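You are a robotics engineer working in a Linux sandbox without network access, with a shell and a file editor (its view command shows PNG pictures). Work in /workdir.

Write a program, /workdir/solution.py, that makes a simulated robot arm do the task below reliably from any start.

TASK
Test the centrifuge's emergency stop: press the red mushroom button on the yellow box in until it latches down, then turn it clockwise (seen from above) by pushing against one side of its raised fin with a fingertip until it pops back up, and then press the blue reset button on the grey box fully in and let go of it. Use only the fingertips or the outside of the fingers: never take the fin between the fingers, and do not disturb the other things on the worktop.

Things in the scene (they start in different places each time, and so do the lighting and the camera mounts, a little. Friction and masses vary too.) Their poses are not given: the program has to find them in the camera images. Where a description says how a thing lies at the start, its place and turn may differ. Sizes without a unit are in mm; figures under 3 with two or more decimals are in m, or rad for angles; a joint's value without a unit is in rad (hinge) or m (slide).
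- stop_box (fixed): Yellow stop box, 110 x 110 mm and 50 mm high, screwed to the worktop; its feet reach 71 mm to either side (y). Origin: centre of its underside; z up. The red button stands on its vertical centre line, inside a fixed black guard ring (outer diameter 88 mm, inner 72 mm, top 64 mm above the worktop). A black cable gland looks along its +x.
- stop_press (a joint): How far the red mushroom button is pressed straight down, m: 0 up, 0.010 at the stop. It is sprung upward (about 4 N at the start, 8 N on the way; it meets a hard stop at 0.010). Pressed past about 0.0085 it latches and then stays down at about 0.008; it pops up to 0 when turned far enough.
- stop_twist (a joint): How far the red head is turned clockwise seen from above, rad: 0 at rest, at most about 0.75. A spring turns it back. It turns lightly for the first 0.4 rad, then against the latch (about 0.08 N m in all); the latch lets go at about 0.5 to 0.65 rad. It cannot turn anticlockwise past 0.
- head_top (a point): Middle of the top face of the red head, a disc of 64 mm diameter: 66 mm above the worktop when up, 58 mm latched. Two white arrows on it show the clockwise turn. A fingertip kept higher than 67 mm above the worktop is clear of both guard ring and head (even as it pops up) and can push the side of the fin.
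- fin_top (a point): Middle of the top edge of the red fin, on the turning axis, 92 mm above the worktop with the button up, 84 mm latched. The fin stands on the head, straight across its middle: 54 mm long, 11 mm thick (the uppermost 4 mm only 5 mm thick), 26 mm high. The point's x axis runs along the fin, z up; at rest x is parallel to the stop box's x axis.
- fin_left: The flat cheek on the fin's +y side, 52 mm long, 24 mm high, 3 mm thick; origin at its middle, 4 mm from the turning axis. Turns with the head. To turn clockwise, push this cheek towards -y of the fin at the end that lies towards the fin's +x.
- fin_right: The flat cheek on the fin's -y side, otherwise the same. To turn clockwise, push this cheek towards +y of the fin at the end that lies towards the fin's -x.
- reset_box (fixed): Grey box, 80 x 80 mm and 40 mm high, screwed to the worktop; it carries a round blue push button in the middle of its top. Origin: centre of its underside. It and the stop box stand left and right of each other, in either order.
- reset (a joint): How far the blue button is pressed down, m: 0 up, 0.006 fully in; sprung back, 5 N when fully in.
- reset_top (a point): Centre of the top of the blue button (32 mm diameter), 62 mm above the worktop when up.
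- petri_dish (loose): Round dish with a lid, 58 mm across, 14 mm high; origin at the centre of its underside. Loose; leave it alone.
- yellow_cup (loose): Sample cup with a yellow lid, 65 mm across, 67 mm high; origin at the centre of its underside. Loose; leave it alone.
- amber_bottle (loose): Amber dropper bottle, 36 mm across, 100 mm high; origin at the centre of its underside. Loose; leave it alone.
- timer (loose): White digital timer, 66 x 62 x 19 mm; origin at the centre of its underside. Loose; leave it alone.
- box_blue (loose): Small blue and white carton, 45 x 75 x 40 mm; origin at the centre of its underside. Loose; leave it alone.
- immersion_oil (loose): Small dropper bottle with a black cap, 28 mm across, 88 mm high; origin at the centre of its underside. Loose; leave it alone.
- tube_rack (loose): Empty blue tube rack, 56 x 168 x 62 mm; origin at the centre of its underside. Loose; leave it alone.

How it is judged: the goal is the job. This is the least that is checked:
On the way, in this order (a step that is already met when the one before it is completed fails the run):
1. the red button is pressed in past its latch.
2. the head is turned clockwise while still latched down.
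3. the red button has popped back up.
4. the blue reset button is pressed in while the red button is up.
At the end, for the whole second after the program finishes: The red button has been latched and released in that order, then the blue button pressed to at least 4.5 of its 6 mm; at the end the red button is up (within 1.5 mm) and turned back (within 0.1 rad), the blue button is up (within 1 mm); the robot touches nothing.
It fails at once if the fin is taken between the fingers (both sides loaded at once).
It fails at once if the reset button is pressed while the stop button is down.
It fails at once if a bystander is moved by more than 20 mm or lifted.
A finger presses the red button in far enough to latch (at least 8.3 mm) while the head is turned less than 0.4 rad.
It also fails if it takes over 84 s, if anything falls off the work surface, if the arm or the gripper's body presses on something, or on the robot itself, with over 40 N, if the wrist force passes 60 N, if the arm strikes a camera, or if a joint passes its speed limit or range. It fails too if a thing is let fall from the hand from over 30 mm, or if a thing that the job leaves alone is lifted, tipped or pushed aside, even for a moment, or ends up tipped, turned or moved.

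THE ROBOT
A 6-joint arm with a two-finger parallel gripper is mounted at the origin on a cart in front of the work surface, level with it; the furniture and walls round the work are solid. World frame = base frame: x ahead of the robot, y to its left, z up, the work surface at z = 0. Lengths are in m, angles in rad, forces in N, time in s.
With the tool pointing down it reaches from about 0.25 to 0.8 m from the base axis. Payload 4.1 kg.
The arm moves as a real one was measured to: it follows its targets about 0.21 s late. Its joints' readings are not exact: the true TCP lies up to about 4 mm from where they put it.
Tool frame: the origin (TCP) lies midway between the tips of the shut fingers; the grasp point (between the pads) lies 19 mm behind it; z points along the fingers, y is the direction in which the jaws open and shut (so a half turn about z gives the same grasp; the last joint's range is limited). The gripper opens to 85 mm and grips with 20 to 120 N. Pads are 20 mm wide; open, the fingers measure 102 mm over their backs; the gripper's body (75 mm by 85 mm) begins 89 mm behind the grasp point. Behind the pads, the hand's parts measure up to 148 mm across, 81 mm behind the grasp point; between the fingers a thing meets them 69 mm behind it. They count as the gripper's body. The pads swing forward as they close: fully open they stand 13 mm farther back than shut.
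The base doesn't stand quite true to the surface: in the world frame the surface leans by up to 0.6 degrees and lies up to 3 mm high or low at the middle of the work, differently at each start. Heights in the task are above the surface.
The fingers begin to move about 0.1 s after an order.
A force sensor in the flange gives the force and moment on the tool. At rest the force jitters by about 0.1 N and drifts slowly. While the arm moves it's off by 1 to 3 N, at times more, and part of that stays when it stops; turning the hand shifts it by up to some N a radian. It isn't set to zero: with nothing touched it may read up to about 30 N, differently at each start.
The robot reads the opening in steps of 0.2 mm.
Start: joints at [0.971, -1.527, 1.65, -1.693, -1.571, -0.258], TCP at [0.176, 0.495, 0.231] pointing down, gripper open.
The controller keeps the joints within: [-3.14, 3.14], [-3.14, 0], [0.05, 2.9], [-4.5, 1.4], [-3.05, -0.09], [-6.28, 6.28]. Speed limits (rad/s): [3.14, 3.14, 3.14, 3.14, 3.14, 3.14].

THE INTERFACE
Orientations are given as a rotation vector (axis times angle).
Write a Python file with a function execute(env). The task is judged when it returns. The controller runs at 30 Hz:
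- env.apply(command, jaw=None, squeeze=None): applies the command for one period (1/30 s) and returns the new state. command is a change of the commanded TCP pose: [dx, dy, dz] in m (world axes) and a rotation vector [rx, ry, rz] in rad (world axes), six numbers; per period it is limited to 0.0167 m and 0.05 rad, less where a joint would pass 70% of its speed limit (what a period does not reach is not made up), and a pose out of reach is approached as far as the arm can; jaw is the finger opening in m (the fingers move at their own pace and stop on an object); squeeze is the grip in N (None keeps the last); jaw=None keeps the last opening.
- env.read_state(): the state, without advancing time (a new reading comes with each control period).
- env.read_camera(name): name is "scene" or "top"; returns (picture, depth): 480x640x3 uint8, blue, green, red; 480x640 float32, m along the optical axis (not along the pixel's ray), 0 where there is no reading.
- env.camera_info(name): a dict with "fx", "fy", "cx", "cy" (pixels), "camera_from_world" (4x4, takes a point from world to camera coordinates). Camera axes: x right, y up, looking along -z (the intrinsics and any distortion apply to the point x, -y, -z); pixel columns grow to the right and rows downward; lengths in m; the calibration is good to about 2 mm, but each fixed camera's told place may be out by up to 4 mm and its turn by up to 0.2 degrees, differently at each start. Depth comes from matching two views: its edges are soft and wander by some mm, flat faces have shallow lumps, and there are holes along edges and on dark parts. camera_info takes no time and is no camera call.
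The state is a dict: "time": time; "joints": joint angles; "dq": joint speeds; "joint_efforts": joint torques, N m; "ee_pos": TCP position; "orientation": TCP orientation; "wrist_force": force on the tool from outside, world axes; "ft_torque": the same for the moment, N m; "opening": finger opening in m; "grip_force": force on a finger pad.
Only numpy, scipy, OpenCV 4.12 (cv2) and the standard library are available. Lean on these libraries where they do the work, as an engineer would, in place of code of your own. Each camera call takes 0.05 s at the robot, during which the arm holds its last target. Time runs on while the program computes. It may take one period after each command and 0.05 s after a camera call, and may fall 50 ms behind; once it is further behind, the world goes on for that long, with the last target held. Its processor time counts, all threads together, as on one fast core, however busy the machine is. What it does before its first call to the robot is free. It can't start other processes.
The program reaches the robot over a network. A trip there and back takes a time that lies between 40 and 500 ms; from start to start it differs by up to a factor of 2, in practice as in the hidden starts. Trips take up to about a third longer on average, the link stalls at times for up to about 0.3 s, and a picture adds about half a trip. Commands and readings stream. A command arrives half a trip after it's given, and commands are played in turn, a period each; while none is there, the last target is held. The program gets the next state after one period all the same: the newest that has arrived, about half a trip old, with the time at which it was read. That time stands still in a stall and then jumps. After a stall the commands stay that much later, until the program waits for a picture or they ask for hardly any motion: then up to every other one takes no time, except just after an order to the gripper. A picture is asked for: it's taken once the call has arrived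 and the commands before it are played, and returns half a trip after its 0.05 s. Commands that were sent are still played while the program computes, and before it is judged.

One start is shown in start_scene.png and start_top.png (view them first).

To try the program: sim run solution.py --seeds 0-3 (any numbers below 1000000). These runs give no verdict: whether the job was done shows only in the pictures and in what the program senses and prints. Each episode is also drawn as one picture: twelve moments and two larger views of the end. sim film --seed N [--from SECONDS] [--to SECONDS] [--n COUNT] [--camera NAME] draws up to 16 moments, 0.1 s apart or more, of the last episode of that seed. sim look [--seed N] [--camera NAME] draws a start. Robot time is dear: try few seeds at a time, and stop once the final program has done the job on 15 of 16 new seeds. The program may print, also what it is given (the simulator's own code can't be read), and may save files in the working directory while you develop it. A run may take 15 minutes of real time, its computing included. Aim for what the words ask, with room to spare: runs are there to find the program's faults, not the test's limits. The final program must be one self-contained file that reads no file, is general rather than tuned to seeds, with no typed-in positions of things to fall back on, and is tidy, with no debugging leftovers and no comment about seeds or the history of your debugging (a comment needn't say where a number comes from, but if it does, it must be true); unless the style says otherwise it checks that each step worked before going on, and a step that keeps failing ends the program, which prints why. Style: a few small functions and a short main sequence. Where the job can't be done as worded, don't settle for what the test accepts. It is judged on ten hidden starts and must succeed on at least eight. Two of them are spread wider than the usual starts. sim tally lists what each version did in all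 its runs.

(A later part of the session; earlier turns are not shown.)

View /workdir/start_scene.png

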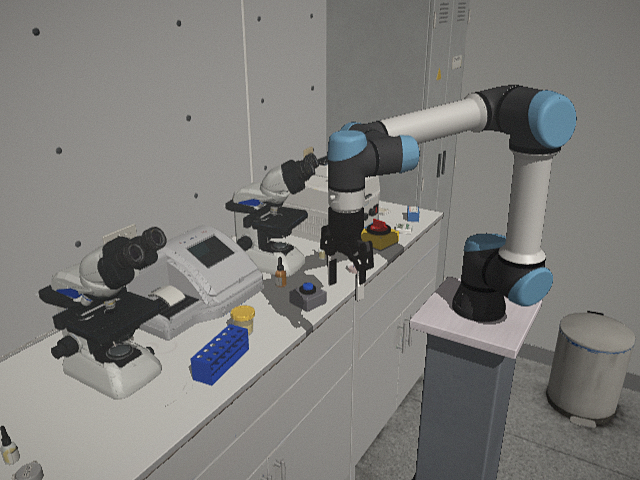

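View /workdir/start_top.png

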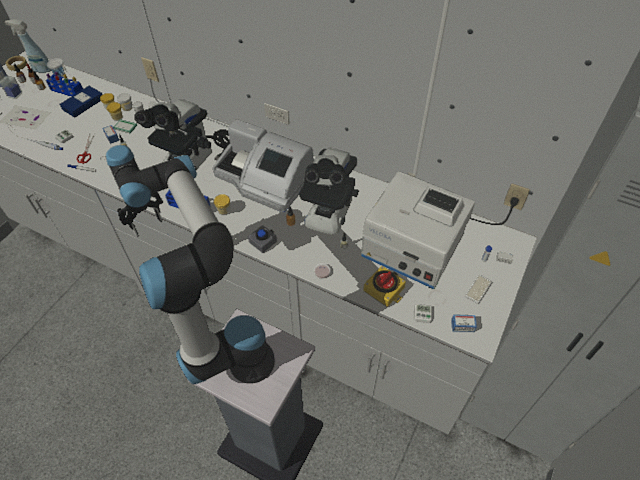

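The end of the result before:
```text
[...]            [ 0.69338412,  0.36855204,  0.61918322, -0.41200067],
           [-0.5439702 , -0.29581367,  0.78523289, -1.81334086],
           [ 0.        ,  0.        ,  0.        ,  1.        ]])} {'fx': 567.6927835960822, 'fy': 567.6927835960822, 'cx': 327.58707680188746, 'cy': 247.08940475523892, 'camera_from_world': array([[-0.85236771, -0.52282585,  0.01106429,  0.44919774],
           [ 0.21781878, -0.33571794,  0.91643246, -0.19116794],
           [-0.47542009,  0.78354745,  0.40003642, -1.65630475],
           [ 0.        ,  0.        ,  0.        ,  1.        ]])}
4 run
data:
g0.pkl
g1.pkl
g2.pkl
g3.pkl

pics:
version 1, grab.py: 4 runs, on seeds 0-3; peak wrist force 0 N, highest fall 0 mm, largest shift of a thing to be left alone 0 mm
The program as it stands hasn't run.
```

```bash
cd /workdir; cat > v.py <<'E'
import numpy as np, pickle, cv2
def cloud(depth,info):
    v,u=np.mgrid[:480,:640]
    p=np.stack([(u-info['cx'])/info['fx']*depth,-(v-info['cy'])/info['fy']*depth,-depth],-1)
    T=np.linalg.inv(info['camera_from_world'])
    return p@T[:3,:3].T+T[:3,3]
def proj(P,info):
    T=info['camera_from_world'];p=np.asarray(P)@T[:3,:3].T+T[:3,3]
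    return np.stack([info['cx']+info['fx']*p[...,0]/-p[...,2],info['cy']+info['fy']*p[...,1]/p[...,2]],-1)
if __name__=='__main__':
  rows=[]
  for n in range(4):
    d=pickle.load(open(f'data/g{n}.pkl','rb'))
    row=[]
    for c in ('top','scene'):
        im,dep=d[c][0];P=cloud(dep,d[c+'_info'])
        hsv=cv2.cvtColor(im,cv2.COLOR_BGR2HSV)
        red=((hsv[...,0]<6)|(hsv[...,0]>172))&(hsv[...,1]>150)&(P[...,2]>.04)&(P[...,2]<.11)&(dep>0)&(abs(P[...,1])<.5)&(P[...,0]>.2)
        ctr=np.median(P[red],0);print(n,c,ctr,red.sum(),np.linalg.inv(d[c+'_info']['camera_from_world'])[:3,3])
        u,v=proj(ctr,d[c+'_info']).astype(int)
        s=np.s_[v-28:v+32,u-30:u+30]
        row.append(cv2.resize(im[s],None,fx=6,fy=6,interpolation=cv2.INTER_NEAREST))
        z=cv2.applyColorMap(np.clip((P[...,2]+.01)/.11*255,0,255).astype(np.uint8),cv2.COLORMAP_JET);z[dep==0]=0
        row.append(cv2.resize(z[s],None,fx=6,fy=6,interpolation=cv2.INTER_NEAREST))
        dd=np.array([x[1][s] for x in d[c]]);ok=(dd>0).all(0);print(' temporal',dd.std(0)[ok].mean(), np.array([x[0][s] for x in d[c]]).std(0).mean())
    rows.append(np.hstack(row))
  cv2.imwrite('pics/a.png',np.vstack(rows))
  ds=[pickle.load(open(f'data/g{n}.pkl','rb')) for n in range(4)]
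  cv2.imwrite('pics/b.png',np.vstack([np.hstack([cv2.resize(d['top'][0][0][120:360,150:530],None,fx=2,fy=2,interpolation=cv2.INTER_CUBIC) for d in ds[i:i+2]]) for i in (0,2)]))
E
python3 v.py
```

View /workdir/pics/a.png

View /workdir/pics/b.png

```text
0 top [ 0.53401025 -0.11173636  0.06935138] 203 [-0.56118021 -0.57484147  1.68021509]
 temporal 0.005111244 2.0047479572711673
0 scene [ 0.5458753  -0.41222995  0.06777172] 13 [-0.33729894  1.47981698  0.83578672]
 temporal 0.0054796254 2.012454293193301
1 top [0.49254158 0.23789578 0.0731481 ] 183 [-0.5770152  -0.57363659  1.67355997]
 temporal 0.0055433544 1.9182078907734077
1 scene [0.4747302  0.25058067 0.06890206] 214 [-0.35935581  1.45693079  0.83591508]
 temporal 0.0044002202 1.5355148803967242
2 top [ 0.45805503 -0.2638183   0.06568918] 218 [-0.59178832 -0.58773116  1.67793116]
 temporal 0.004790209 1.9952656093923429
2 scene [ 0.461682   -0.25189397  0.06879908] 159 [-0.36291894  1.46846703  0.83280467]
 temporal 0.0056598843 2.003912600555563
3 top [ 0.48379586 -0.19479014  0.06381953] 212 [-0.59351915 -0.59408275  1.69095075]
 temporal 0.0051898686 1.8170551117013687
3 scene [ 0.46316661 -0.18596336  0.06019286] 98 [-0.36500178  1.45382503  0.84348235]
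 temporal 0.005694524 2.184394074175117
```

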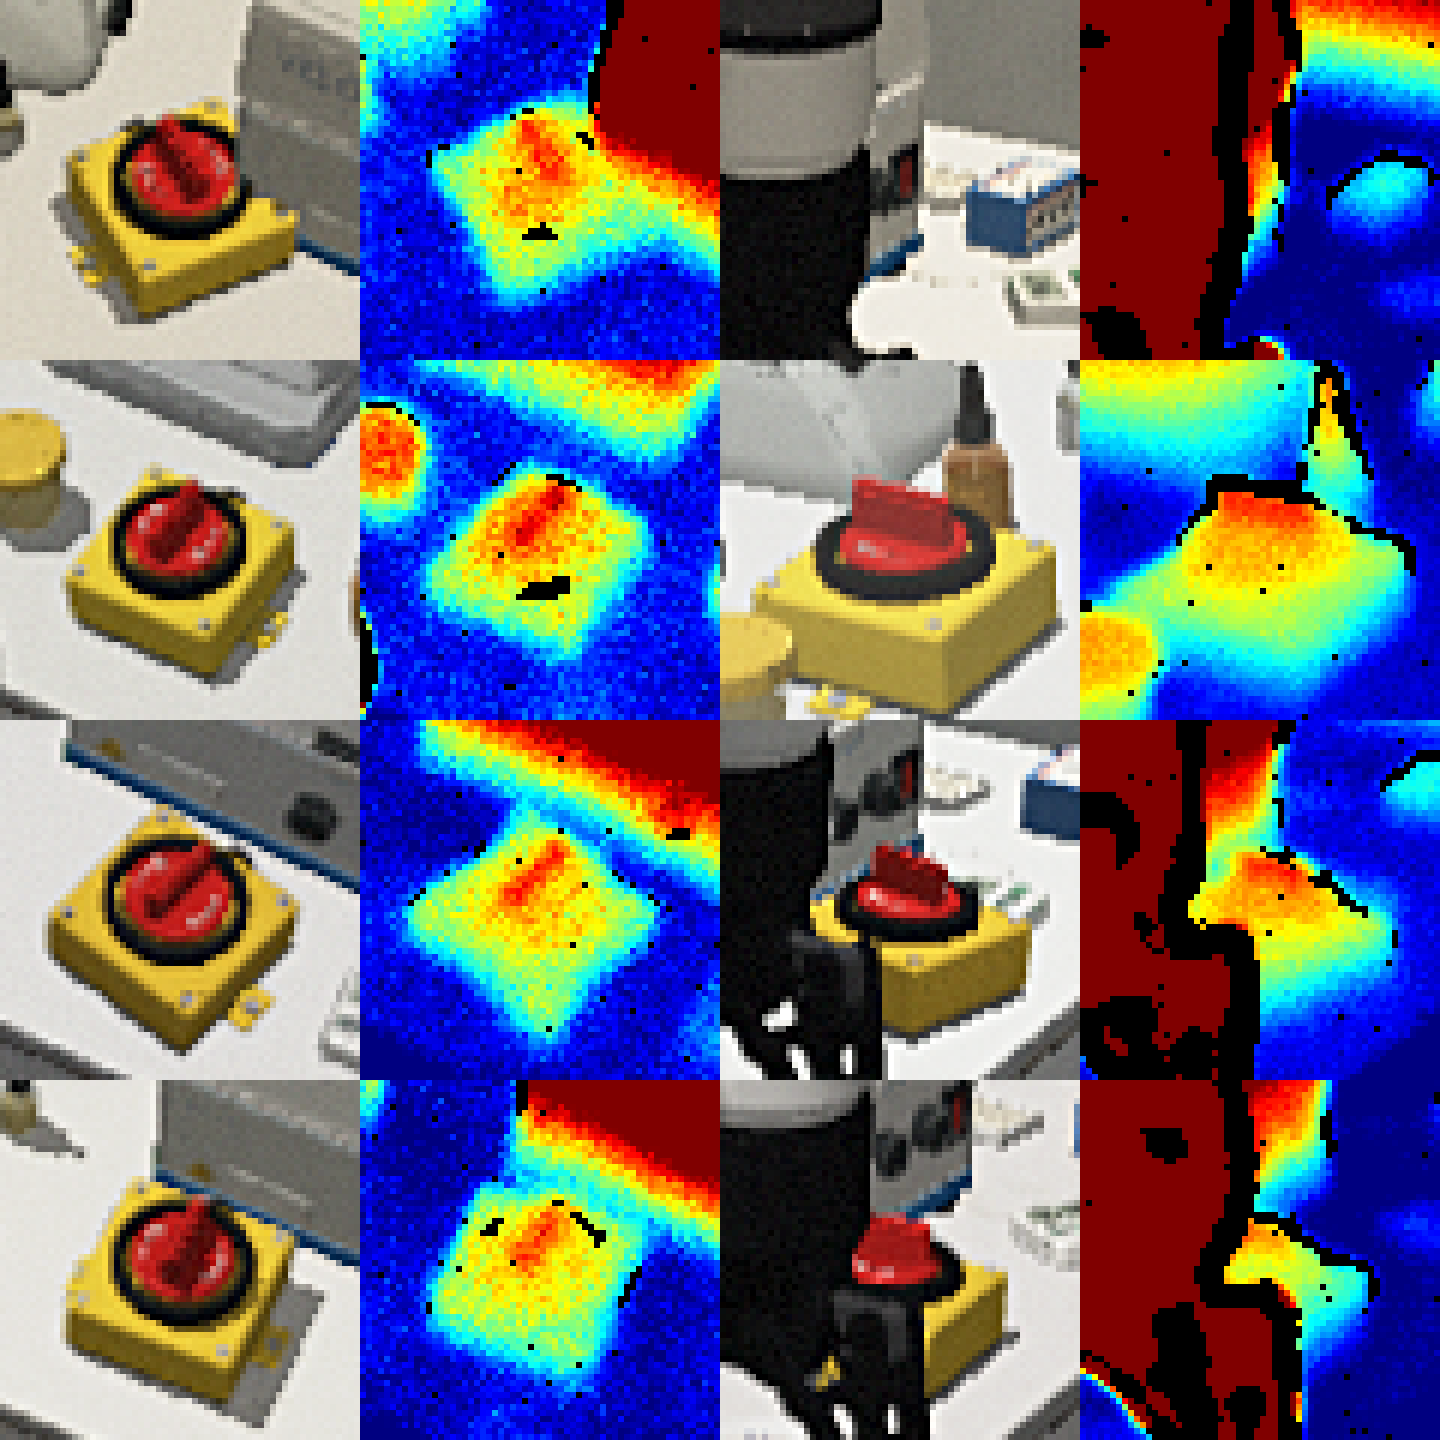

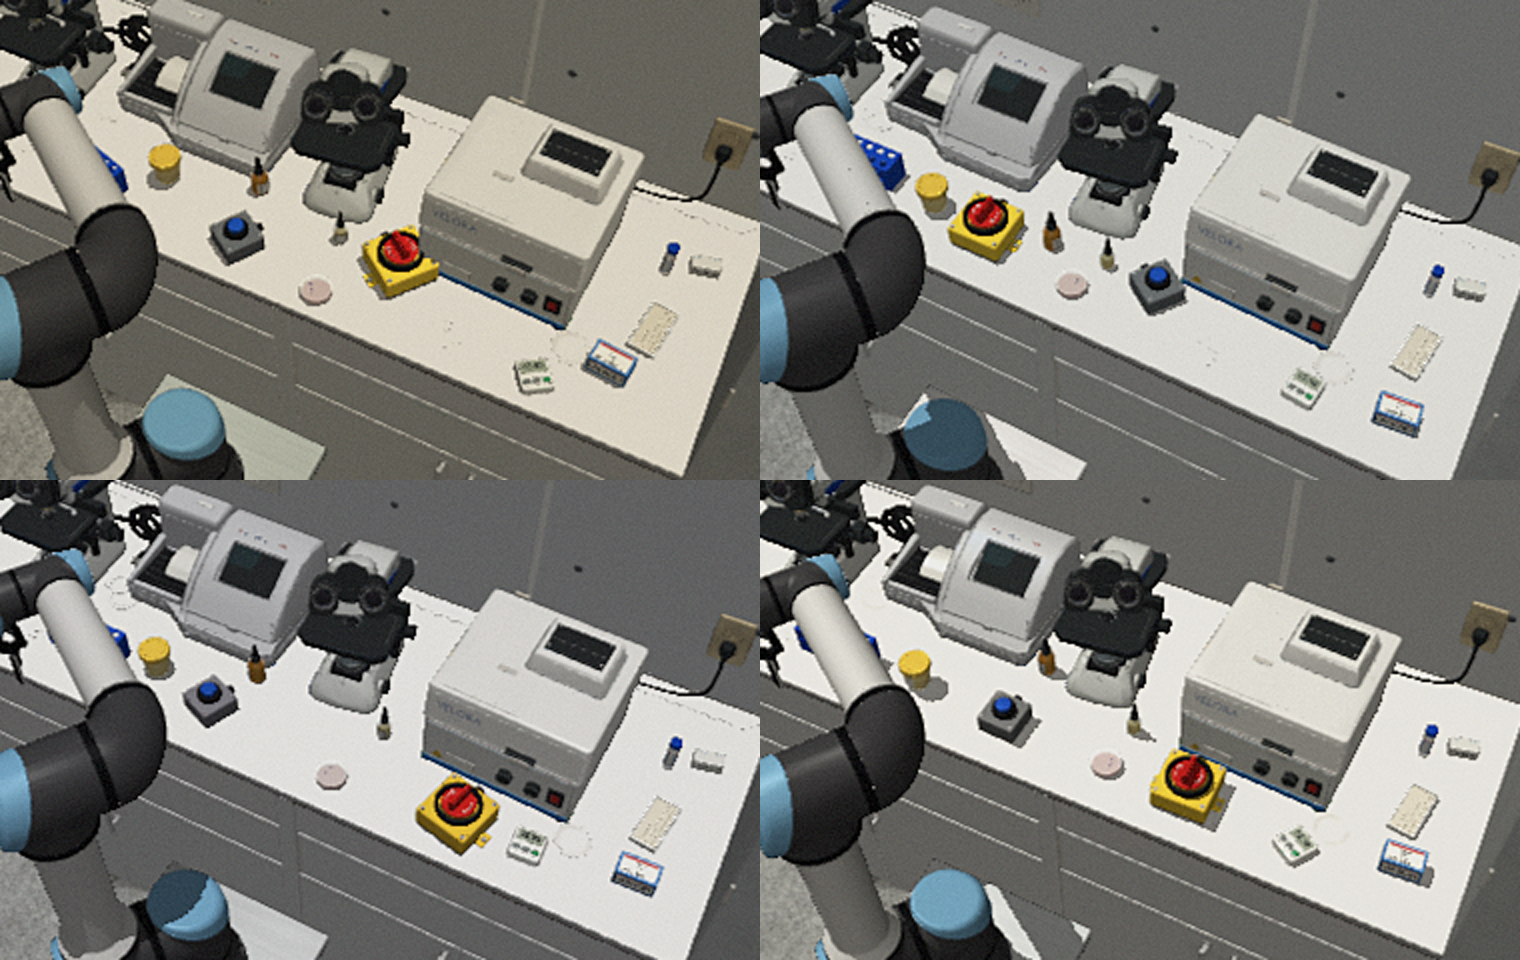

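```bash
cd /workdir; cat > h.py <<'E'
from v import *
out=[]
for n in range(4):
    d=pickle.load(open(f'data/g{n}.pkl','rb'))
    H=np.full((140,320),-1.)
    for c in ('top','scene'):
        dd=np.array([x[1] for x in d[c]]);dep=np.where((dd>0).all(0),dd.mean(0),0)
        P=cloud(dep,d[c+'_info'])[dep>0]
        i=((0.9-P[:,0])/.005).astype(int);j=((0.8-P[:,1])/.005).astype(int)
        ok=(i>=0)&(i<140)&(j>=0)&(j<320)
        np.maximum.at(H,(i[ok],j[ok]),P[ok,2])
        m=(P[:,0]>.38)&(P[:,0]<.65)&(abs(P[:,1])<.5)&(abs(P[:,2])<.015)
        Q=P[m]
        for t in (.015,.008,.005,.004):
            A=np.c_[Q[:,0]-.5,Q[:,1],np.ones(len(Q))];
            if t==.015: co=np.zeros(3)
            k=abs(A@co-Q[:,2])<t;co=np.linalg.lstsq(A[k],Q[k,2],rcond=None)[0]
        print(n,c,co.round(4),(A@co-Q[:,2])[k].std())
    z=cv2.applyColorMap(np.clip(H/.4*255,0,255).astype(np.uint8),cv2.COLORMAP_JET);z[H<-.05]=0
    z=cv2.resize(z,None,fx=3,fy=3,interpolation=0)
    for x in np.arange(.3,.9,.1):
        r=int((.9-x)/.005*3);z[r,::6]=255;cv2.putText(z,f'{x:.1f}',(0,r),0,.4,(255,255,255))
    for y in np.arange(-.7,.8,.1):
        r=int((.8-y)/.005*3);z[::6,r]=255;cv2.putText(z,f'{y:.1f}',(r,410),0,.4,(255,255,255))
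    out.append(z)
    if n==0:
        np.set_printoptions(linewidth=250)
        for x in np.arange(.76,.52,-.02):
            i=int((.9-x)/.005);print(round(x,2),(H[i:i+4,60:260].reshape(4,-1,5).max((0,2))*100).astype(int).clip(0,99))
cv2.imwrite('pics/a.png',np.vstack([np.hstack(out[:2]),np.hstack(out[2:])]))
E
python3 h.py; sim look --seed 10 --camera top; sim look --seed 11; ls pics
```

View /workdir/pics/a.png

```text
0 top [0.0021 0.0019 0.0002] 0.002107790615238057
0 scene [-0.0058  0.0056 -0.0082] 0.0018550508235518977
0.76 [10 15 16 17 16 16 17 16 15 16 15 13 10 17 24 27 28 28 27 21 11  0  1  0 16 20 21 21 21 21 22 25 26 25 26 26 25 22 16  0]
0.74 [10 14 16 16 16 15 15 15 14 14 15 12 11 18 22 28 29 28 28 22 19  0  0  0  4 20 21 21 22 22 23 25 25 26 26 26 25 22  0  0]
0.72 [ 9 13 14 15 14 14 14 14 14 14 14 12  9 18 19 29 27 31 29 20 18  0  1  0 17 21 22 22 22 22 24 25 25 26 26 26 25 21  0  0]
0.7 [ 7 11 14 14 13 13 13 13 13 13 13 10  1 16 17 30 32 33 33 20 18  0  1  1 19 21 22 22 22 22 23 25 25 25 26 25 25 21  0  0]
0.68 [ 5  9 12 12 12 12 12 12 12 12 12  7  5 16 17 31 33 34 34 33 18  0  0  3 21 22 22 22 22 22 22 24 22 24 25 25 25 22  0  0]
0.66 [ 5  8 10 11 11 11 11 11 11 11 11  7  0 17 17 32 34 35 35 34 32 16  0  2  0 22 22 22 22 22 22 21 21 22 22 22 22 22  0  0]
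0.64 [ 5  5  7  9  8  9  9  8  8  8  9  4  0 16 19 31 35 36 36 35 30 16  1  2  3 22 22 22 22 22 22 22 22 22 22 22 22 22  0  0]
0.62 [ 0  3  5  5  5  5  6  5  5  6  7  7  0 16 18 33 34 36 36 35 36 35  1  4  7 21 22 22 22 22 22 21 21 21 22 22 22 22  0  0]
0.6 [ 0  1  3  4  4  4  3  4  4  4  7  6  1  0 18 32 35 35 34 36 37 36  4  5 18 21 21 22 22 22 22 21 21 21 21 22 22 22  0  0]
0.58 [ 1  1  5  6  5  4  0  0  0  0  5  5  0  0  0  0 37 37 36 36 36 35  5  7 21 21 22 22 22 22 21 21 21 21 22 22 22 22 16  0]
0.56 [ 1  1  6  6  6  0  0  0  0  0  0  0  0  1  0  0 37 37 36  4  1  4  6  8  8 18 19 20 19 21 21 20 21 21 21 22 22 21 12  2]
0.54 [ 0  2  6  6  6  4  0  0  0  0  0  1  0  0  0  0 34 35  2  0  1  4  5  7  8  7  5  3  5  6  1 14 15 15 11 17 18 18  0  3]
1 top [0.0058 0.0063 0.0024] 0.0021290675953655703
1 scene [-0.0002  0.0116 -0.0037] 0.0019004073935952718
2 top [ 0.0042 -0.0003 -0.0012] 0.0021191277357494077
2 scene [ 0.0217 -0.0014  0.0025] 0.0018304253755556299
3 top [ 0.0041  0.0095 -0.0009] 0.002147702371461141
3 scene [ 0.0027  0.0084 -0.0088] 0.0019504691207106236
picture: /workdir/pics/look_1.png
picture: /workdir/pics/look_2.png
a.png
b.png
look_1.png
look_2.png
```

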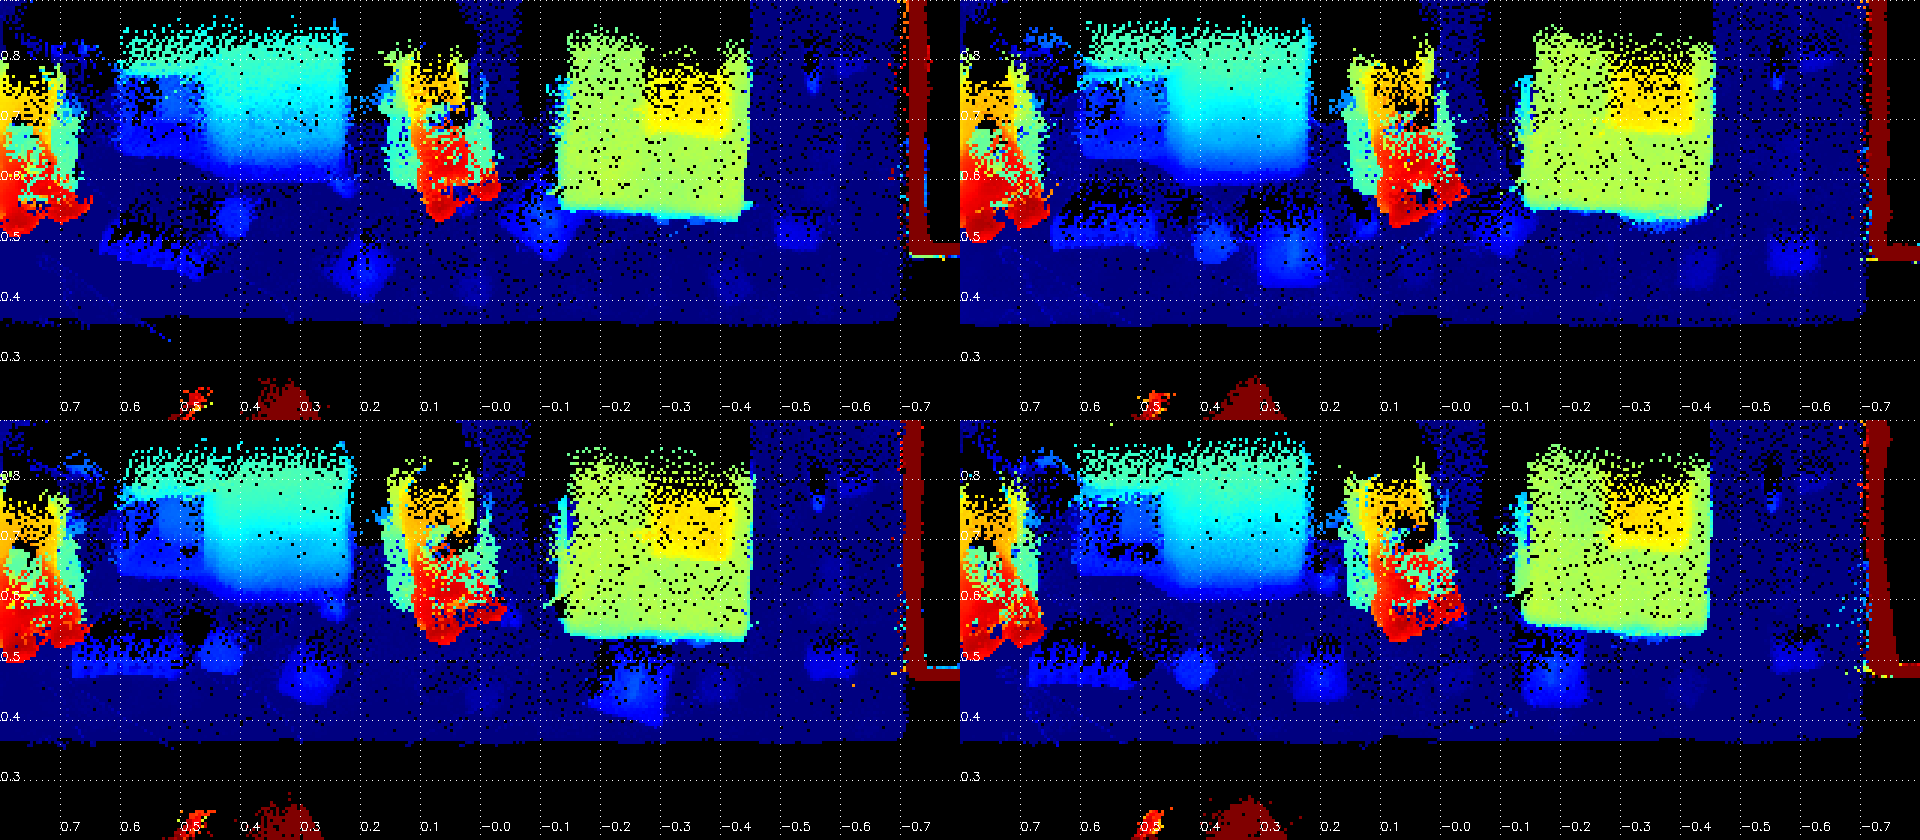

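```bash
cd /workdir; for s in $(seq 12 35); do sim look --seed $s --camera top >/dev/null; done; ls pics; python3 -c "
import cv2,numpy as np
print(cv2.imread('pics/look_1.png').shape,cv2.imread('pics/look_2.png').shape)
ims=[cv2.imread(f'pics/look_{i}.png') for i in range(3,27)]
ims=[cv2.resize(i[160:350,170:490],None,fx=1.5,fy=1.5,interpolation=cv2.INTER_CUBIC) for i in ims]
cv2.imwrite('pics/a.png',np.vstack([np.hstack(ims[i:i+4]) for i in range(0,24,4)]))"; sim tally
```

View /workdir/pics/a.png

```text
a.png
b.png
look_1.png
look_10.png
look_11.png
look_12.png
look_13.png
look_14.png
look_15.png
look_16.png
look_17.png
look_18.png
look_19.png
look_2.png
look_20.png
look_21.png
look_22.png
look_23.png
look_24.png
look_25.png
look_26.png
look_3.png
look_4.png
look_5.png
look_6.png
look_7.png
look_8.png
look_9.png
(480, 640, 3) (480, 640, 3)
version 1, grab.py: 4 runs, on seeds 0-3; peak wrist force 0 N, highest fall 0 mm, largest shift of a thing to be left alone 0 mm
The program as it stands hasn't run.
```

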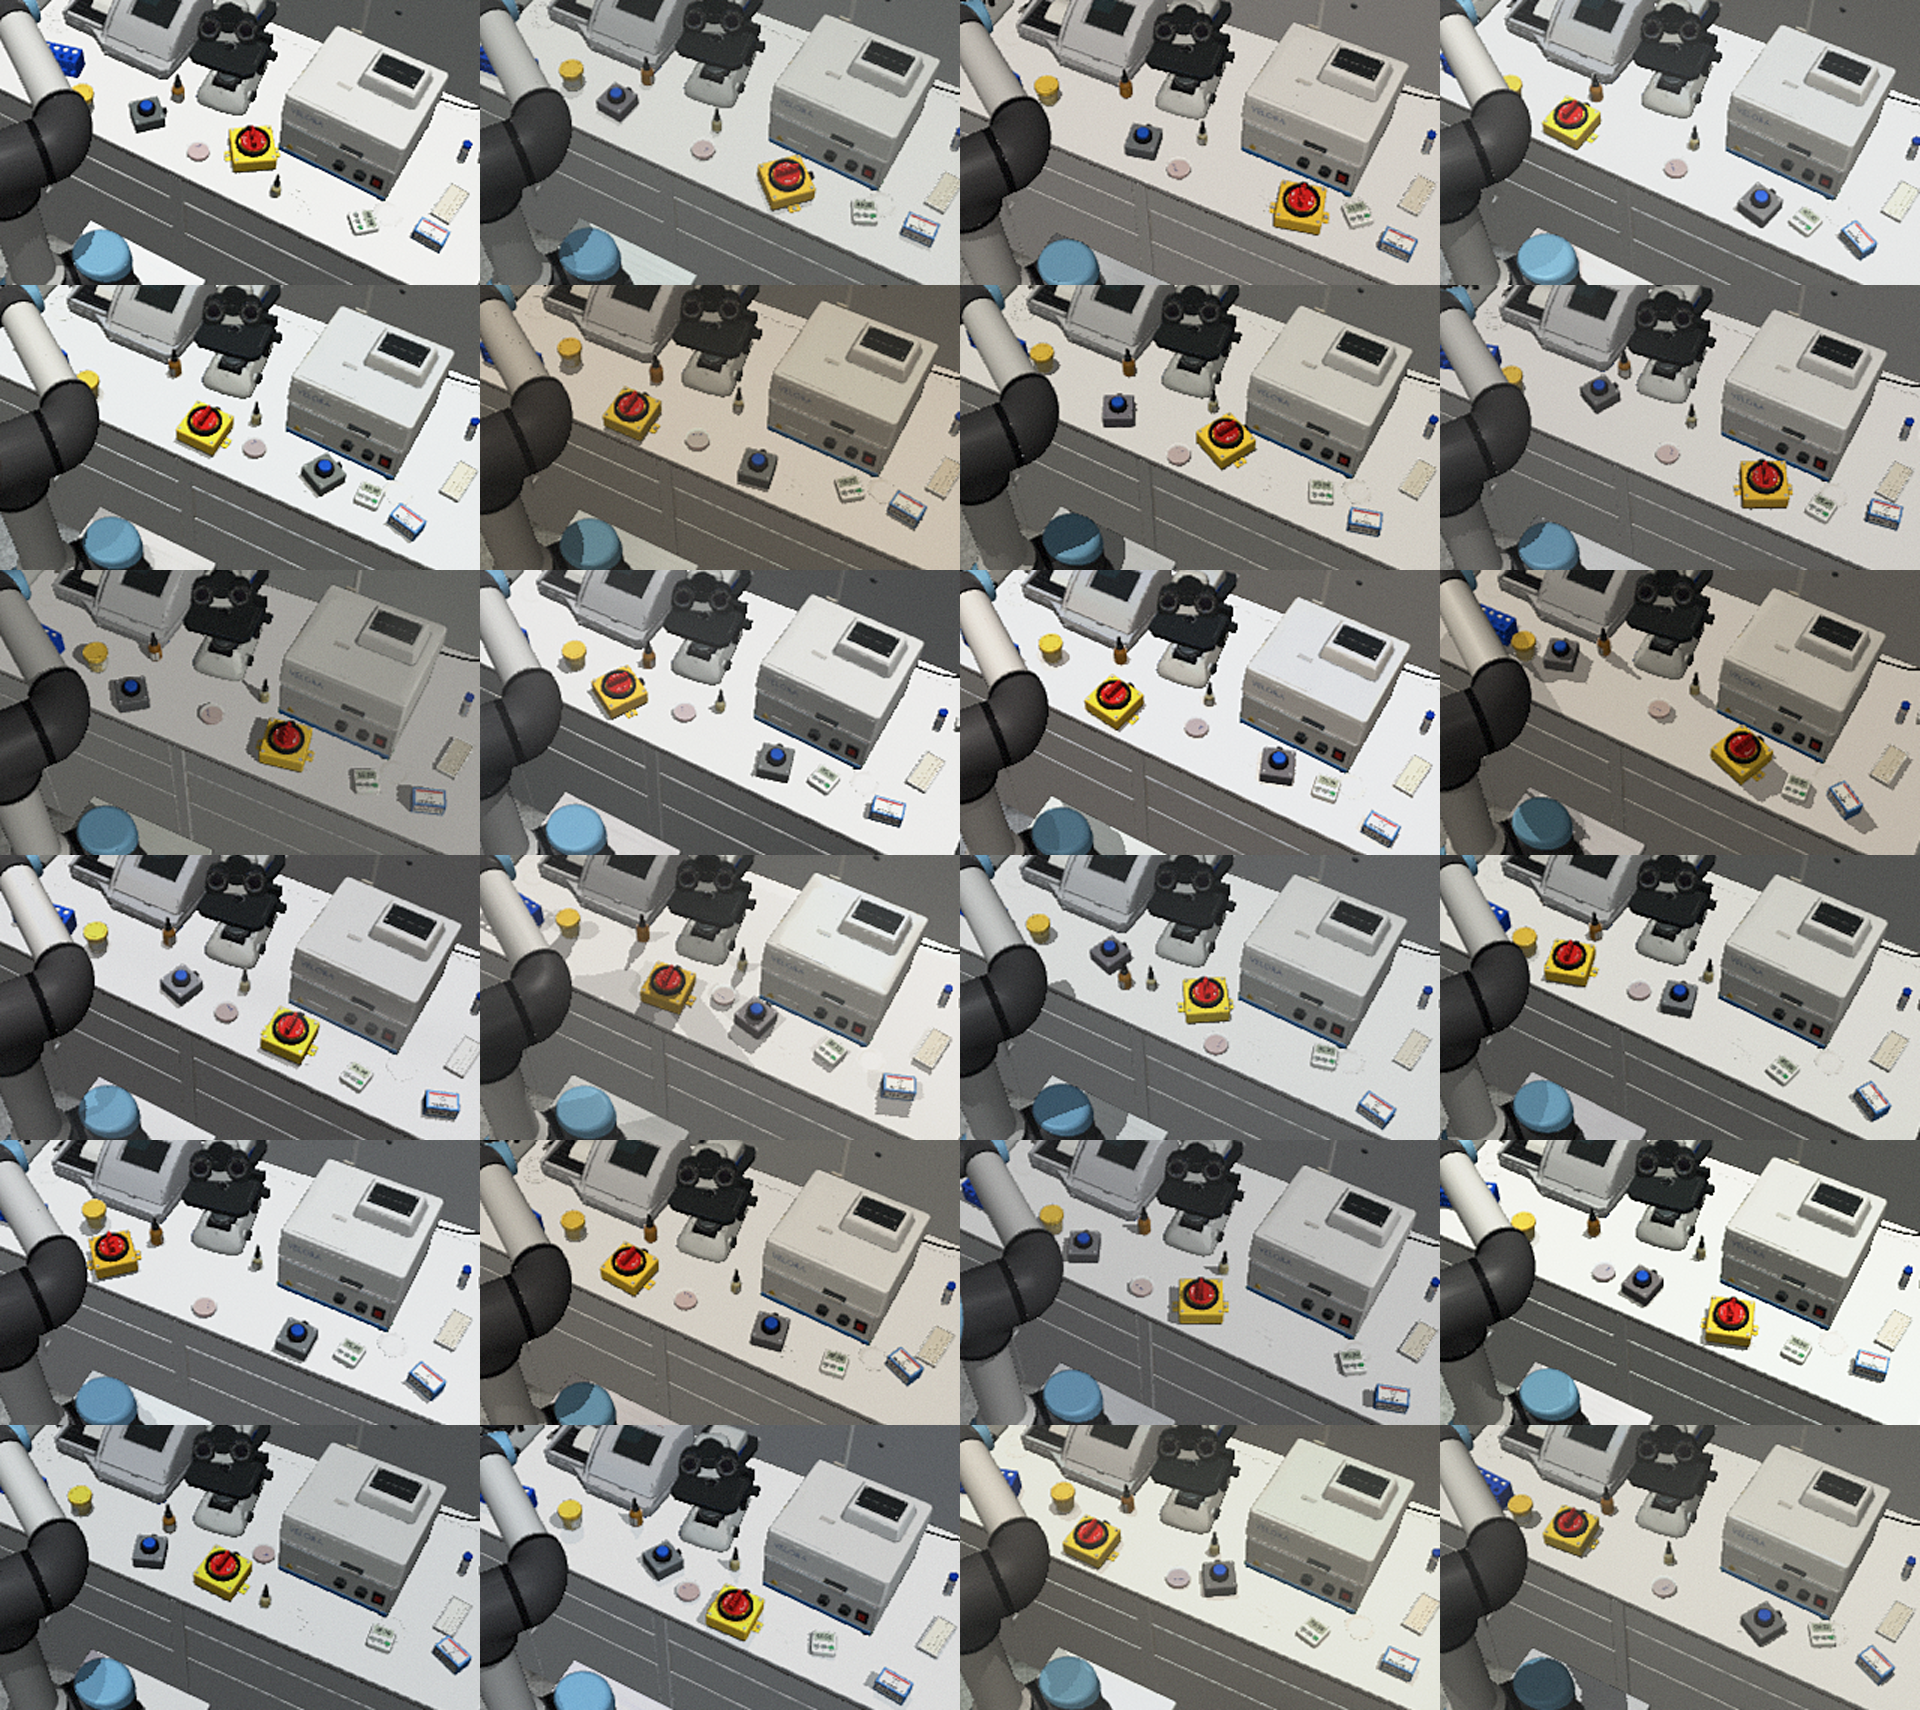

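```bash
cd /workdir; cat > c.py <<'E'
from v import *
rows=[]
for n in range(4):
    d=pickle.load(open(f'data/g{n}.pkl','rb'));row=[]
    c0=[(0.45,.2),(.52,-.1),(.47,.28),(.48,.2)][n]
    for c in ('top','scene'):
        im=np.mean([x[0] for x in d[c]],0).astype(np.uint8)
        u,v=proj([*c0,.05],d[c+'_info']).astype(int)
        row.append(cv2.resize(im[v-20:v+20,u-20:u+20],None,fx=9,fy=9,interpolation=0))
    rows.append(np.vstack(row))
cv2.imwrite('pics/a.png',np.hstack(rows))
out=[]
for i in [3,8,11,14,16,21]:
    im=cv2.imread(f'pics/look_{i}.png');h,s,v=cv2.split(cv2.cvtColor(im,cv2.COLOR_BGR2HSV))
    o=im//3
    o[((h<8)|(h>170))&(s>130)&(v>40)]=(0,0,255);o[(h>15)&(h<35)&(s>130)&(v>45)]=(0,255,255);o[(h>100)&(h<125)&(s>140)&(v>45)]=(255,100,0)
    out.append(cv2.resize(o[160:350,170:490],None,fx=2,fy=2,interpolation=0))
cv2.imwrite('pics/b.png',np.vstack([np.hstack(out[:3]),np.hstack(out[3:])]))
E
python3 c.py
```

View /workdir/pics/a.png

View /workdir/pics/b.png

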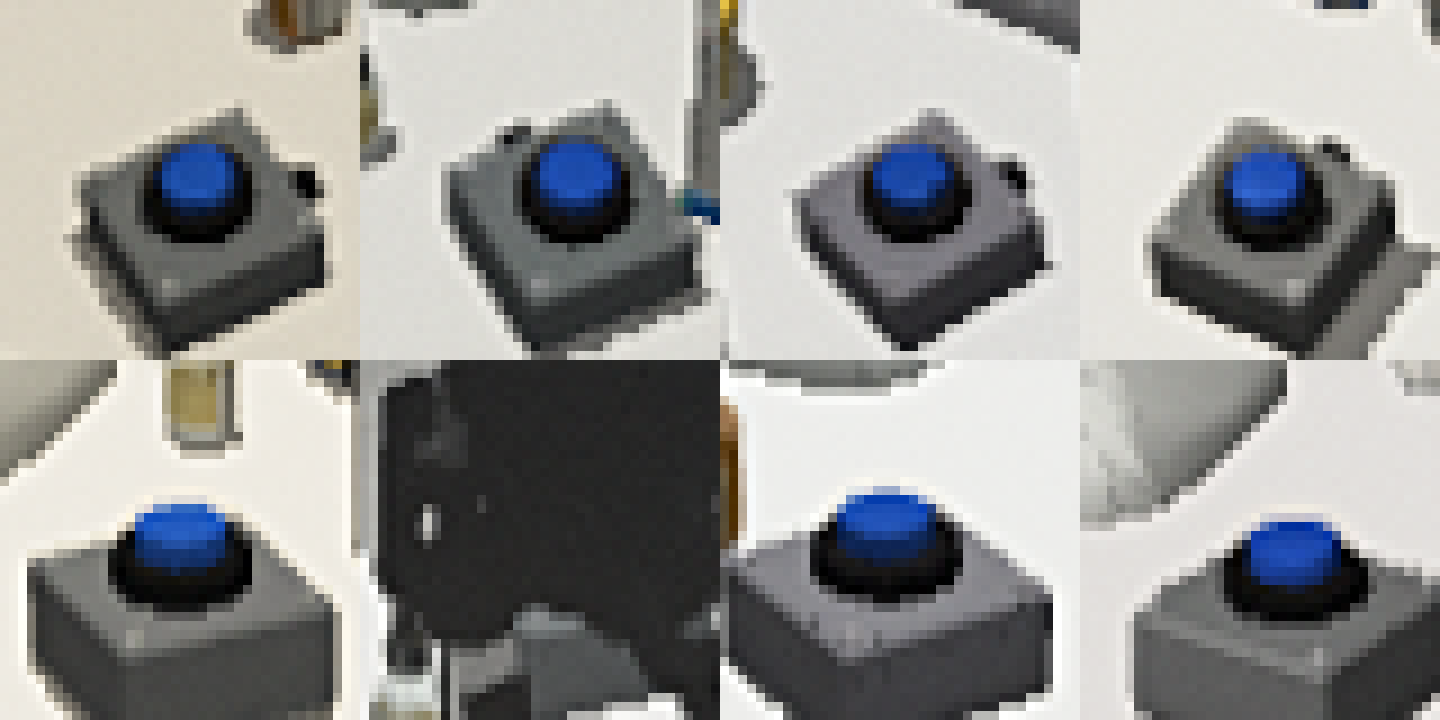

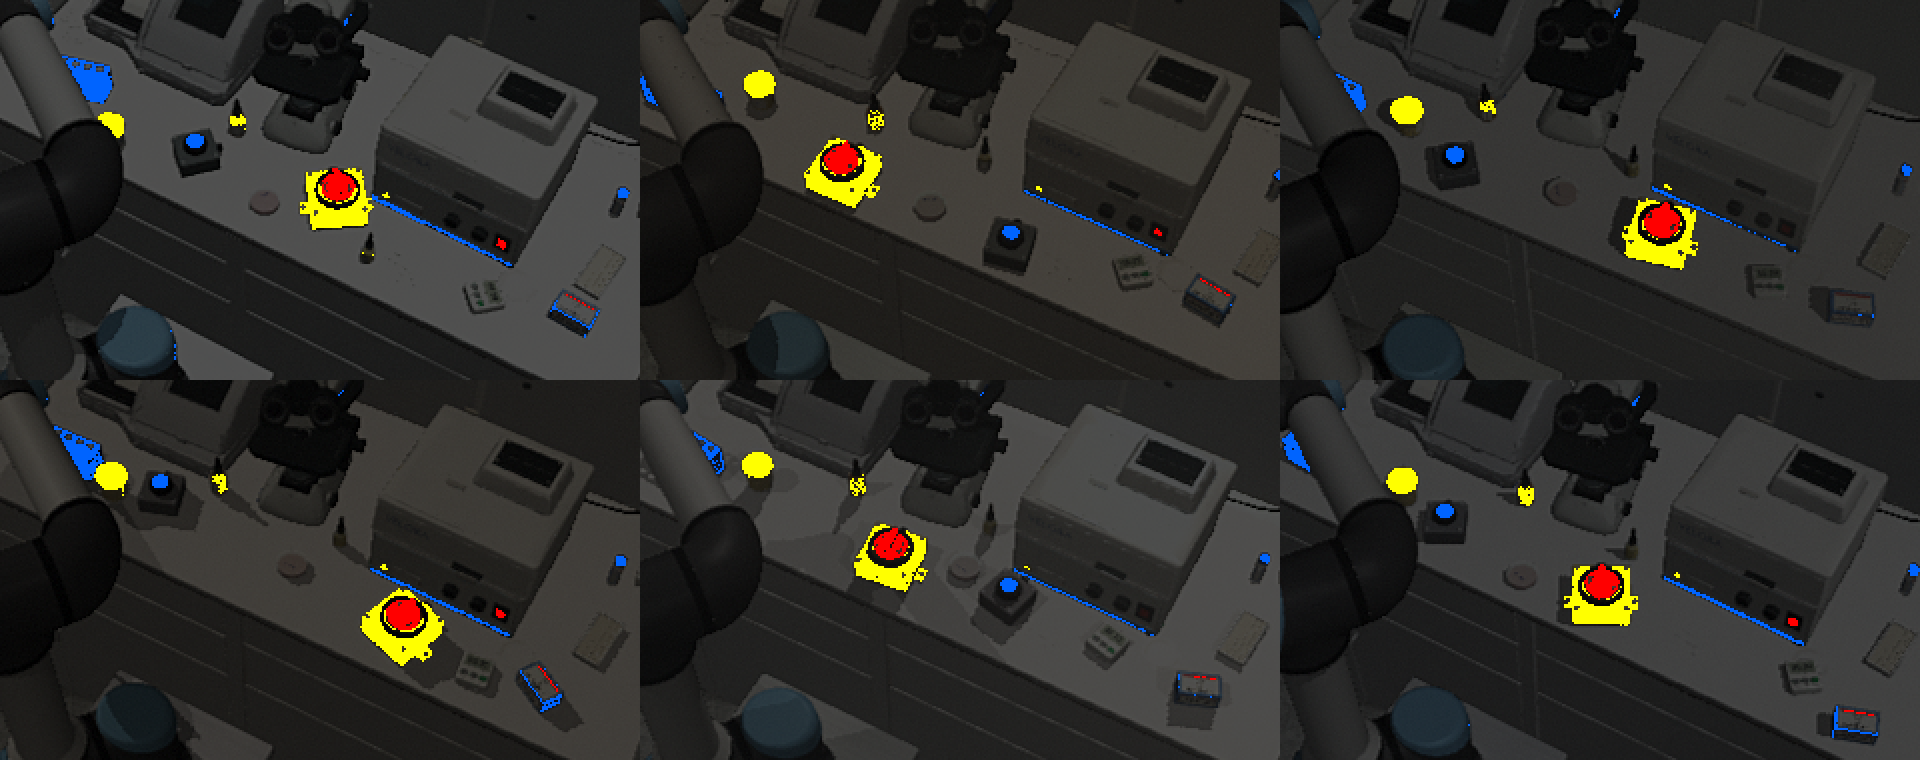

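```bash
cd /workdir; cat > per.py <<'E'
import cv2
import numpy as np
from scipy.optimize import least_squares
from scipy.spatial import ConvexHull
from scipy.spatial.transform import Rotation
from scipy.special import expit

UP = np.array([0.0, 0.0, 1.0])
FIN_TOP = 0.092
RESET_TOP = 0.062


class Failure(Exception):
    """A step did not work; the message says why."""


def yawed(angle):
    return Rotation.from_rotvec(angle * UP)


# ---------------------------------------------------------------- seeing

class View:
    """A few averaged frames of one camera, as colour masks and world points."""

    def __init__(self, env, name, frames):
        pictures, depths = map(np.array, zip(*[env.read_camera(name) for _ in range(frames)]))
        self.info = info = env.camera_info(name)
        self.picture = pictures.mean(0, dtype=np.float32).astype(np.uint8)
        hue, sat, self.value = cv2.split(cv2.cvtColor(self.picture, cv2.COLOR_BGR2HSV))
        vivid = (sat > 130) & (self.value > 35)
        self.red = vivid & ((hue < 8) | (hue > 170))
        self.yellow = vivid & (hue > 15) & (hue < 35)
        self.blue = vivid & (hue > 100) & (hue < 125)

        readings = (depths > 0).sum(0)
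        depth = np.where(readings > 0, depths.sum(0) / np.maximum(readings, 1), np.nan)
        row, col = np.indices(depth.shape)
        rays = np.dstack([(col - info["cx"]) / info["fx"], (info["cy"] - row) / info["fy"], -np.ones(depth.shape)])
        pose = np.linalg.inv(info["camera_from_world"])
        self.eye = pose[:3, 3]
        self.points = (rays * depth[..., None]) @ pose[:3, :3].T + self.eye

    def project(self, points):
        """Pixel (column, row) of world points."""
        info = self.info
        pose = np.asarray(info["camera_from_world"])
        x, y, z = (points @ pose[:3, :3].T + pose[:3, 3]).T
        return np.stack([info["cx"] - info["fx"] * x / z, info["cy"] + info["fy"] * y / z], -1)

    def sample(self, image, points):
        """The image's values where the world points appear."""
        col, row = np.rint(self.project(points)).astype(int).T
        return image[row.clip(0, image.shape[0] - 1), col.clip(0, image.shape[1] - 1)]

    def cover(self, solid, pixels):
        """How far (0 to 1) the outline of a convex solid covers each pixel."""
        edges = ConvexHull(self.project(solid)).equations
        return expit(-(pixels @ edges[:, :2].T + edges[:, 2]).max(1) / 0.35)


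def block(half_x, half_y, bottom, top):
    return np.array([[x, y, z] for x in (-half_x, half_x) for y in (-half_y, half_y) for z in (bottom, top)])


def circle(radius, height):
    angle = np.linspace(0, 2 * np.pi, 24, endpoint=False)
    return np.column_stack([radius * np.cos(angle), radius * np.sin(angle), np.full(24, height)])


def cylinder(radius, bottom, top):
    return np.vstack([circle(radius, bottom), circle(radius, top)])


def fit_worktop(view):
    """The worktop's height as a function of a place."""
    points = view.points[::2, ::2].reshape(-1, 3)
    points = points[(abs(points[:, 2]) < 0.02) & (points[:, 0] > 0.3) & (np.hypot(*points.T[:2]) < 0.8)]
    terms = np.column_stack([points[:, :2], np.ones(len(points))])
    plane = least_squares(lambda p: terms @ p - points[:, 2], np.zeros(3), loss="cauchy", f_scale=0.002).x
    return lambda place: plane @ [place[0], place[1], 1.0]


def blobs(view, mask, worktop, height, areas):
    """Worktop places below the mask's patches that are about this high and of a fitting area (pixels)."""
    _, labels, stats, _ = cv2.connectedComponentsWithStats(mask.astype(np.uint8))
    for label, area in enumerate(stats[:, cv2.CC_STAT_AREA]):
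        if label and areas[0] < area < areas[1]:
            points = view.points[labels == label]
            points = points[np.isfinite(points[:, 2])]
            if len(points):
                x, y, z = np.median(points, 0)
                if abs(z - worktop((x, y)) - height) < 0.02 and x > 0.2 and np.hypot(x, y) < 0.85:
                    yield np.array([x, y, worktop((x, y))])


def window(view, point, half):
    """The pixels (column, row) of a square around a world point."""
    grid = np.mgrid[-half:half + 1, -half:half + 1].reshape(2, -1).T
    return (grid + np.rint(view.project(point)).astype(int)).clip(0, np.array(view.red.shape[::-1]) - 1)


def fit_stop_box(view, worktop, guess):
    """Fit the stop box's yellow and red outlines: (mismatch, origin, yaw)."""
    pixels = window(view, guess + 0.04 * UP, 28)
    seen = np.concatenate([mask[pixels[:, 1], pixels[:, 0]] for mask in (view.yellow, view.red)])
    solids = (block(0.055, 0.055, 0, 0.050), block(0.012, 0.071, 0, 0.004), cylinder(0.044, 0.050, 0.064),
              cylinder(0.032, 0.060, 0.066), block(0.027, 0.004, 0.066, FIN_TOP))

    def mismatch(pose):
        origin = np.array([pose[0], pose[1], worktop(pose)])
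        box, feet, ring, head, fin = (view.cover(yawed(pose[2]).apply(s) + origin, pixels) for s in solids)
        return np.concatenate([np.maximum(box, feet) * (1 - ring) * (1 - fin), np.maximum(head, fin)]) - seen

    def refine(pose):
        return least_squares(mismatch, pose, x_scale=[0.004, 0.004, 0.1], ftol=1e-4, max_nfev=15)

    starts = [[guess[0], guess[1], yaw] for yaw in np.arange(0, np.pi / 2, 0.2)]
    first = refine(min(starts, key=lambda pose: np.square(mismatch(pose)).sum()))
    fits = first, refine(first.x - [0, 0, np.pi / 2])
    best = min(fits, key=lambda fit: fit.cost)
    x, y, yaw = best.x
    print('fits', [(round(f.cost), f.x.round(4)) for f in fits], seen.sum())  #DBG
    return 2 * best.cost / seen.sum(), np.array([x, y, worktop((x, y))]), (yaw + np.pi / 2) % np.pi - np.pi / 2


def fit_reset_box(view, worktop, guess):
    """Fit the blue button's outline: (mismatch, origin)."""
    pixels = window(view, guess + RESET_TOP * UP, 10)
    seen = view.blue[pixels[:, 1], pixels[:, 0]]
    button = cylinder(0.016, RESET_TOP - 0.010, RESET_TOP)
    fit = least_squares(lambda p: view.cover(button + [*p, worktop(p)], pixels) - seen, guess[:2],
                        x_scale=0.004, ftol=1e-4, max_nfev=15)
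    return 2 * fit.cost / max(seen.sum(), 1), np.array([*fit.x, worktop(fit.x)])


def stands_on_box(view, origin):
    """Whether a raised top of the reset box's height surrounds this place."""
    heights = view.sample(view.points[..., 2], circle(0.030, 0.040) + origin) - origin[2]
    return np.mean(abs(heights - 0.040) < 0.018) > 0.6
E
cat > t.py <<'E'
from per import *
import pickle,time
class E:
    def __init__(s,d): s.d=d;s.i=0
    def read_camera(s,n): s.i+=1;return s.d[n][s.i%4]
    def camera_info(s,n): return s.d[n+'_info']
for n in range(4):
    e=E(pickle.load(open(f'data/g{n}.pkl','rb')))
    for c in ('top','scene'):
        t=time.process_time();v=View(e,c,4);w=fit_worktop(v);print(n,c)
        for g in blobs(v,v.red,w,.068,(90,500)): print('  stop',g.round(4),fit_stop_box(v,w,g))
        for g in blobs(v,v.blue,w,.055,(30,170)):
            m,o=fit_reset_box(v,w,g);print('  reset',g.round(4),m,o.round(4),stands_on_box(v,o),(1000*(v.sample(v.points[...,2],circle(.03,.04)+o)-o[2])).round())
        print(time.process_time()-t)
E
OMP_NUM_THREADS=1 python3 t.py
```

```text
0 top
fits [(93, array([ 0.5379, -0.1077,  0.8831])), (112, array([ 0.5379, -0.1071, -0.73  ]))] 730
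  stop [ 5.353e-01 -1.089e-01  1.000e-04] (np.float64(0.2535170526483359), array([ 5.37948404e-01, -1.07662136e-01,  6.38661962e-05]), np.float64(0.8830528757960661))
  reset [0.4583 0.4647 0.0007] 0.6477470110187195 [0.4561 0.4651 0.0007] False [  5.  14.  47.  62.  89.  nan 590. 600. 608. 609. 608. 608. 605. 604.
 586. 426.  nan   1.   3.   7.   4.   6.   6.  -1.]
  reset [4.515e-01 1.964e-01 2.000e-04] 0.07291169408019259 [4.516e-01 1.968e-01 2.000e-04] True [54. 49. 45. 37. 35. 31. 36. 42. 41. 40. 43. 39. 40. 42. 42. 37. 38. 40.
 41. 49. 45. 43. 40. 54.]
0.232486823
0 scene
  reset [ 0.4579  0.1949 -0.0071] 0.07779622103632909 [ 0.4577  0.1933 -0.0071] True [45. 46. 44. 44. 45. 44. 43. 42. 42. 42. 39. 40. 38. 39. 37. 38. 43. 47.
 55. 58. 61. 61. 53. 49.]
0.03728773699999999
1 top
fits [(126, array([0.4925, 0.2451, 0.0171])), (144, array([ 0.4927,  0.2445, -1.5072]))] 795
  stop [0.487  0.2395 0.0038] (np.float64(0.31743180103100926), array([0.49246291, 0.24505077, 0.00385597]), np.float64(0.017106410224819735))
  reset [ 0.5205 -0.1092  0.0018] 0.0843073855833925 [ 0.5213 -0.1094  0.0018] True [43. 48. 51. 44. 48. 48. 43. 43. 42. 44. 39. 39. 37. 40. 38. 40. 36. 37.
 39. 39. 37. 39. 37. 44.]
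0.20596134199999994
1 scene
fits [(142, array([0.4829, 0.2417, 0.0767])), (170, array([ 0.4836,  0.2409, -1.4806]))] 1243
  stop [ 0.4724  0.2505 -0.0005] (np.float64(0.22896364277519912), array([ 4.82903225e-01,  2.41698727e-01, -4.09569136e-04]), np.float64(0.07673658675443873))
0.14458289600000007
2 top
fits [(118, array([ 0.4588, -0.2612,  1.3795])), (101, array([ 0.4585, -0.2606, -0.2351]))] 819
  stop [ 0.4528 -0.2628 -0.0019] (np.float64(0.24574916095053742), array([ 0.45847015, -0.26061603, -0.0018548 ]), np.float64(-0.23507474728690658))
  reset [ 4.908e-01  4.867e-01 -4.000e-04] 0.5988568678858877 [ 4.959e-01  4.974e-01 -3.000e-04] False [  6.  14.  46.  66. 387.  nan 587. 592. 598. 602. 600. 601. 601. 597.
 573. 500.  75.   4.  12.  43.  37.  34.  12.   8.]
  reset [ 0.4714  0.2783 -0.0009] 0.07340340465370221 [ 0.4715  0.2775 -0.0009] True [38. 37. 44. 56. 48. 45. 38. 44. 46. 39. 36. 41. 38. 39. 35. 35. 37. 46.
 36. 39. 43. 32. 37. 28.]
0.16771256699999992
2 scene
fits [(144, array([ 0.4628, -0.2628,  0.5936])), (147, array([ 0.4632, -0.264 , -0.9362]))] 550
  stop [ 0.4594 -0.2503  0.0013] (np.float64(0.5252145171056106), array([ 0.46283948, -0.26282869,  0.00141616]), np.float64(0.593563137395436))
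  reset [0.4767 0.2851 0.0018] 0.08670519118191915 [0.4757 0.2862 0.0018] True [38. 31. 33. 36. 36. 37. 39. 39. 40. 41. 40. 41. 42. 41. 41. 43. 46. 46.
 52. 55. 58. 58. 56. 46.]
0.16510695799999997
3 top
fits [(88, array([ 0.4837, -0.1918,  0.0251])), (104, array([ 0.4843, -0.1919, -1.5367]))] 783
  stop [ 0.4792 -0.1929 -0.0026] (np.float64(0.22497331954929223), array([ 0.48374494, -0.19182521, -0.00256646]), np.float64(0.025117830985291967))
  reset [0.4587 0.6692 0.0042] 1.2190530387261223 [0.4533 0.6605 0.0041] False [572. 565.  nan  nan  42.   0.   7.  11.  13.  16.  17.   9.   3.   5.
   2.  12.  33.  nan  nan 570. 577. 577. 580. 580.]
  reset [0.4769 0.1979 0.0006] 0.08480449671962506 [0.4785 0.1979 0.0006] True [38. 39. 39. 46. 51. 52. 50. 45. 46. 46. 45. 46. 39. 41. 43. 45. 42. 42.
 46. 39. 43. 42. 40. 42.]
0.12174735400000003
3 scene
fits [(219, array([ 0.4719, -0.199 ,  0.4967])), (216, array([ 0.4742, -0.2025, -1.0723]))] 342
  stop [ 0.464  -0.1833 -0.0112] (np.float64(1.2649558919829476), array([ 0.47417355, -0.20250458, -0.01126247]), np.float64(-1.0722712692769973))
  reset [ 0.4713  0.2004 -0.0072] 0.08024321258669409 [ 0.4712  0.2013 -0.0072] True [40. 38. 39. 41. 40. 37. 38. 38. 42. 42. 42. 40. 39. 38. 37. 35. 31. 30.
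 41. 55. 58. 61. 54. 47.]
0.21656050799999993
```

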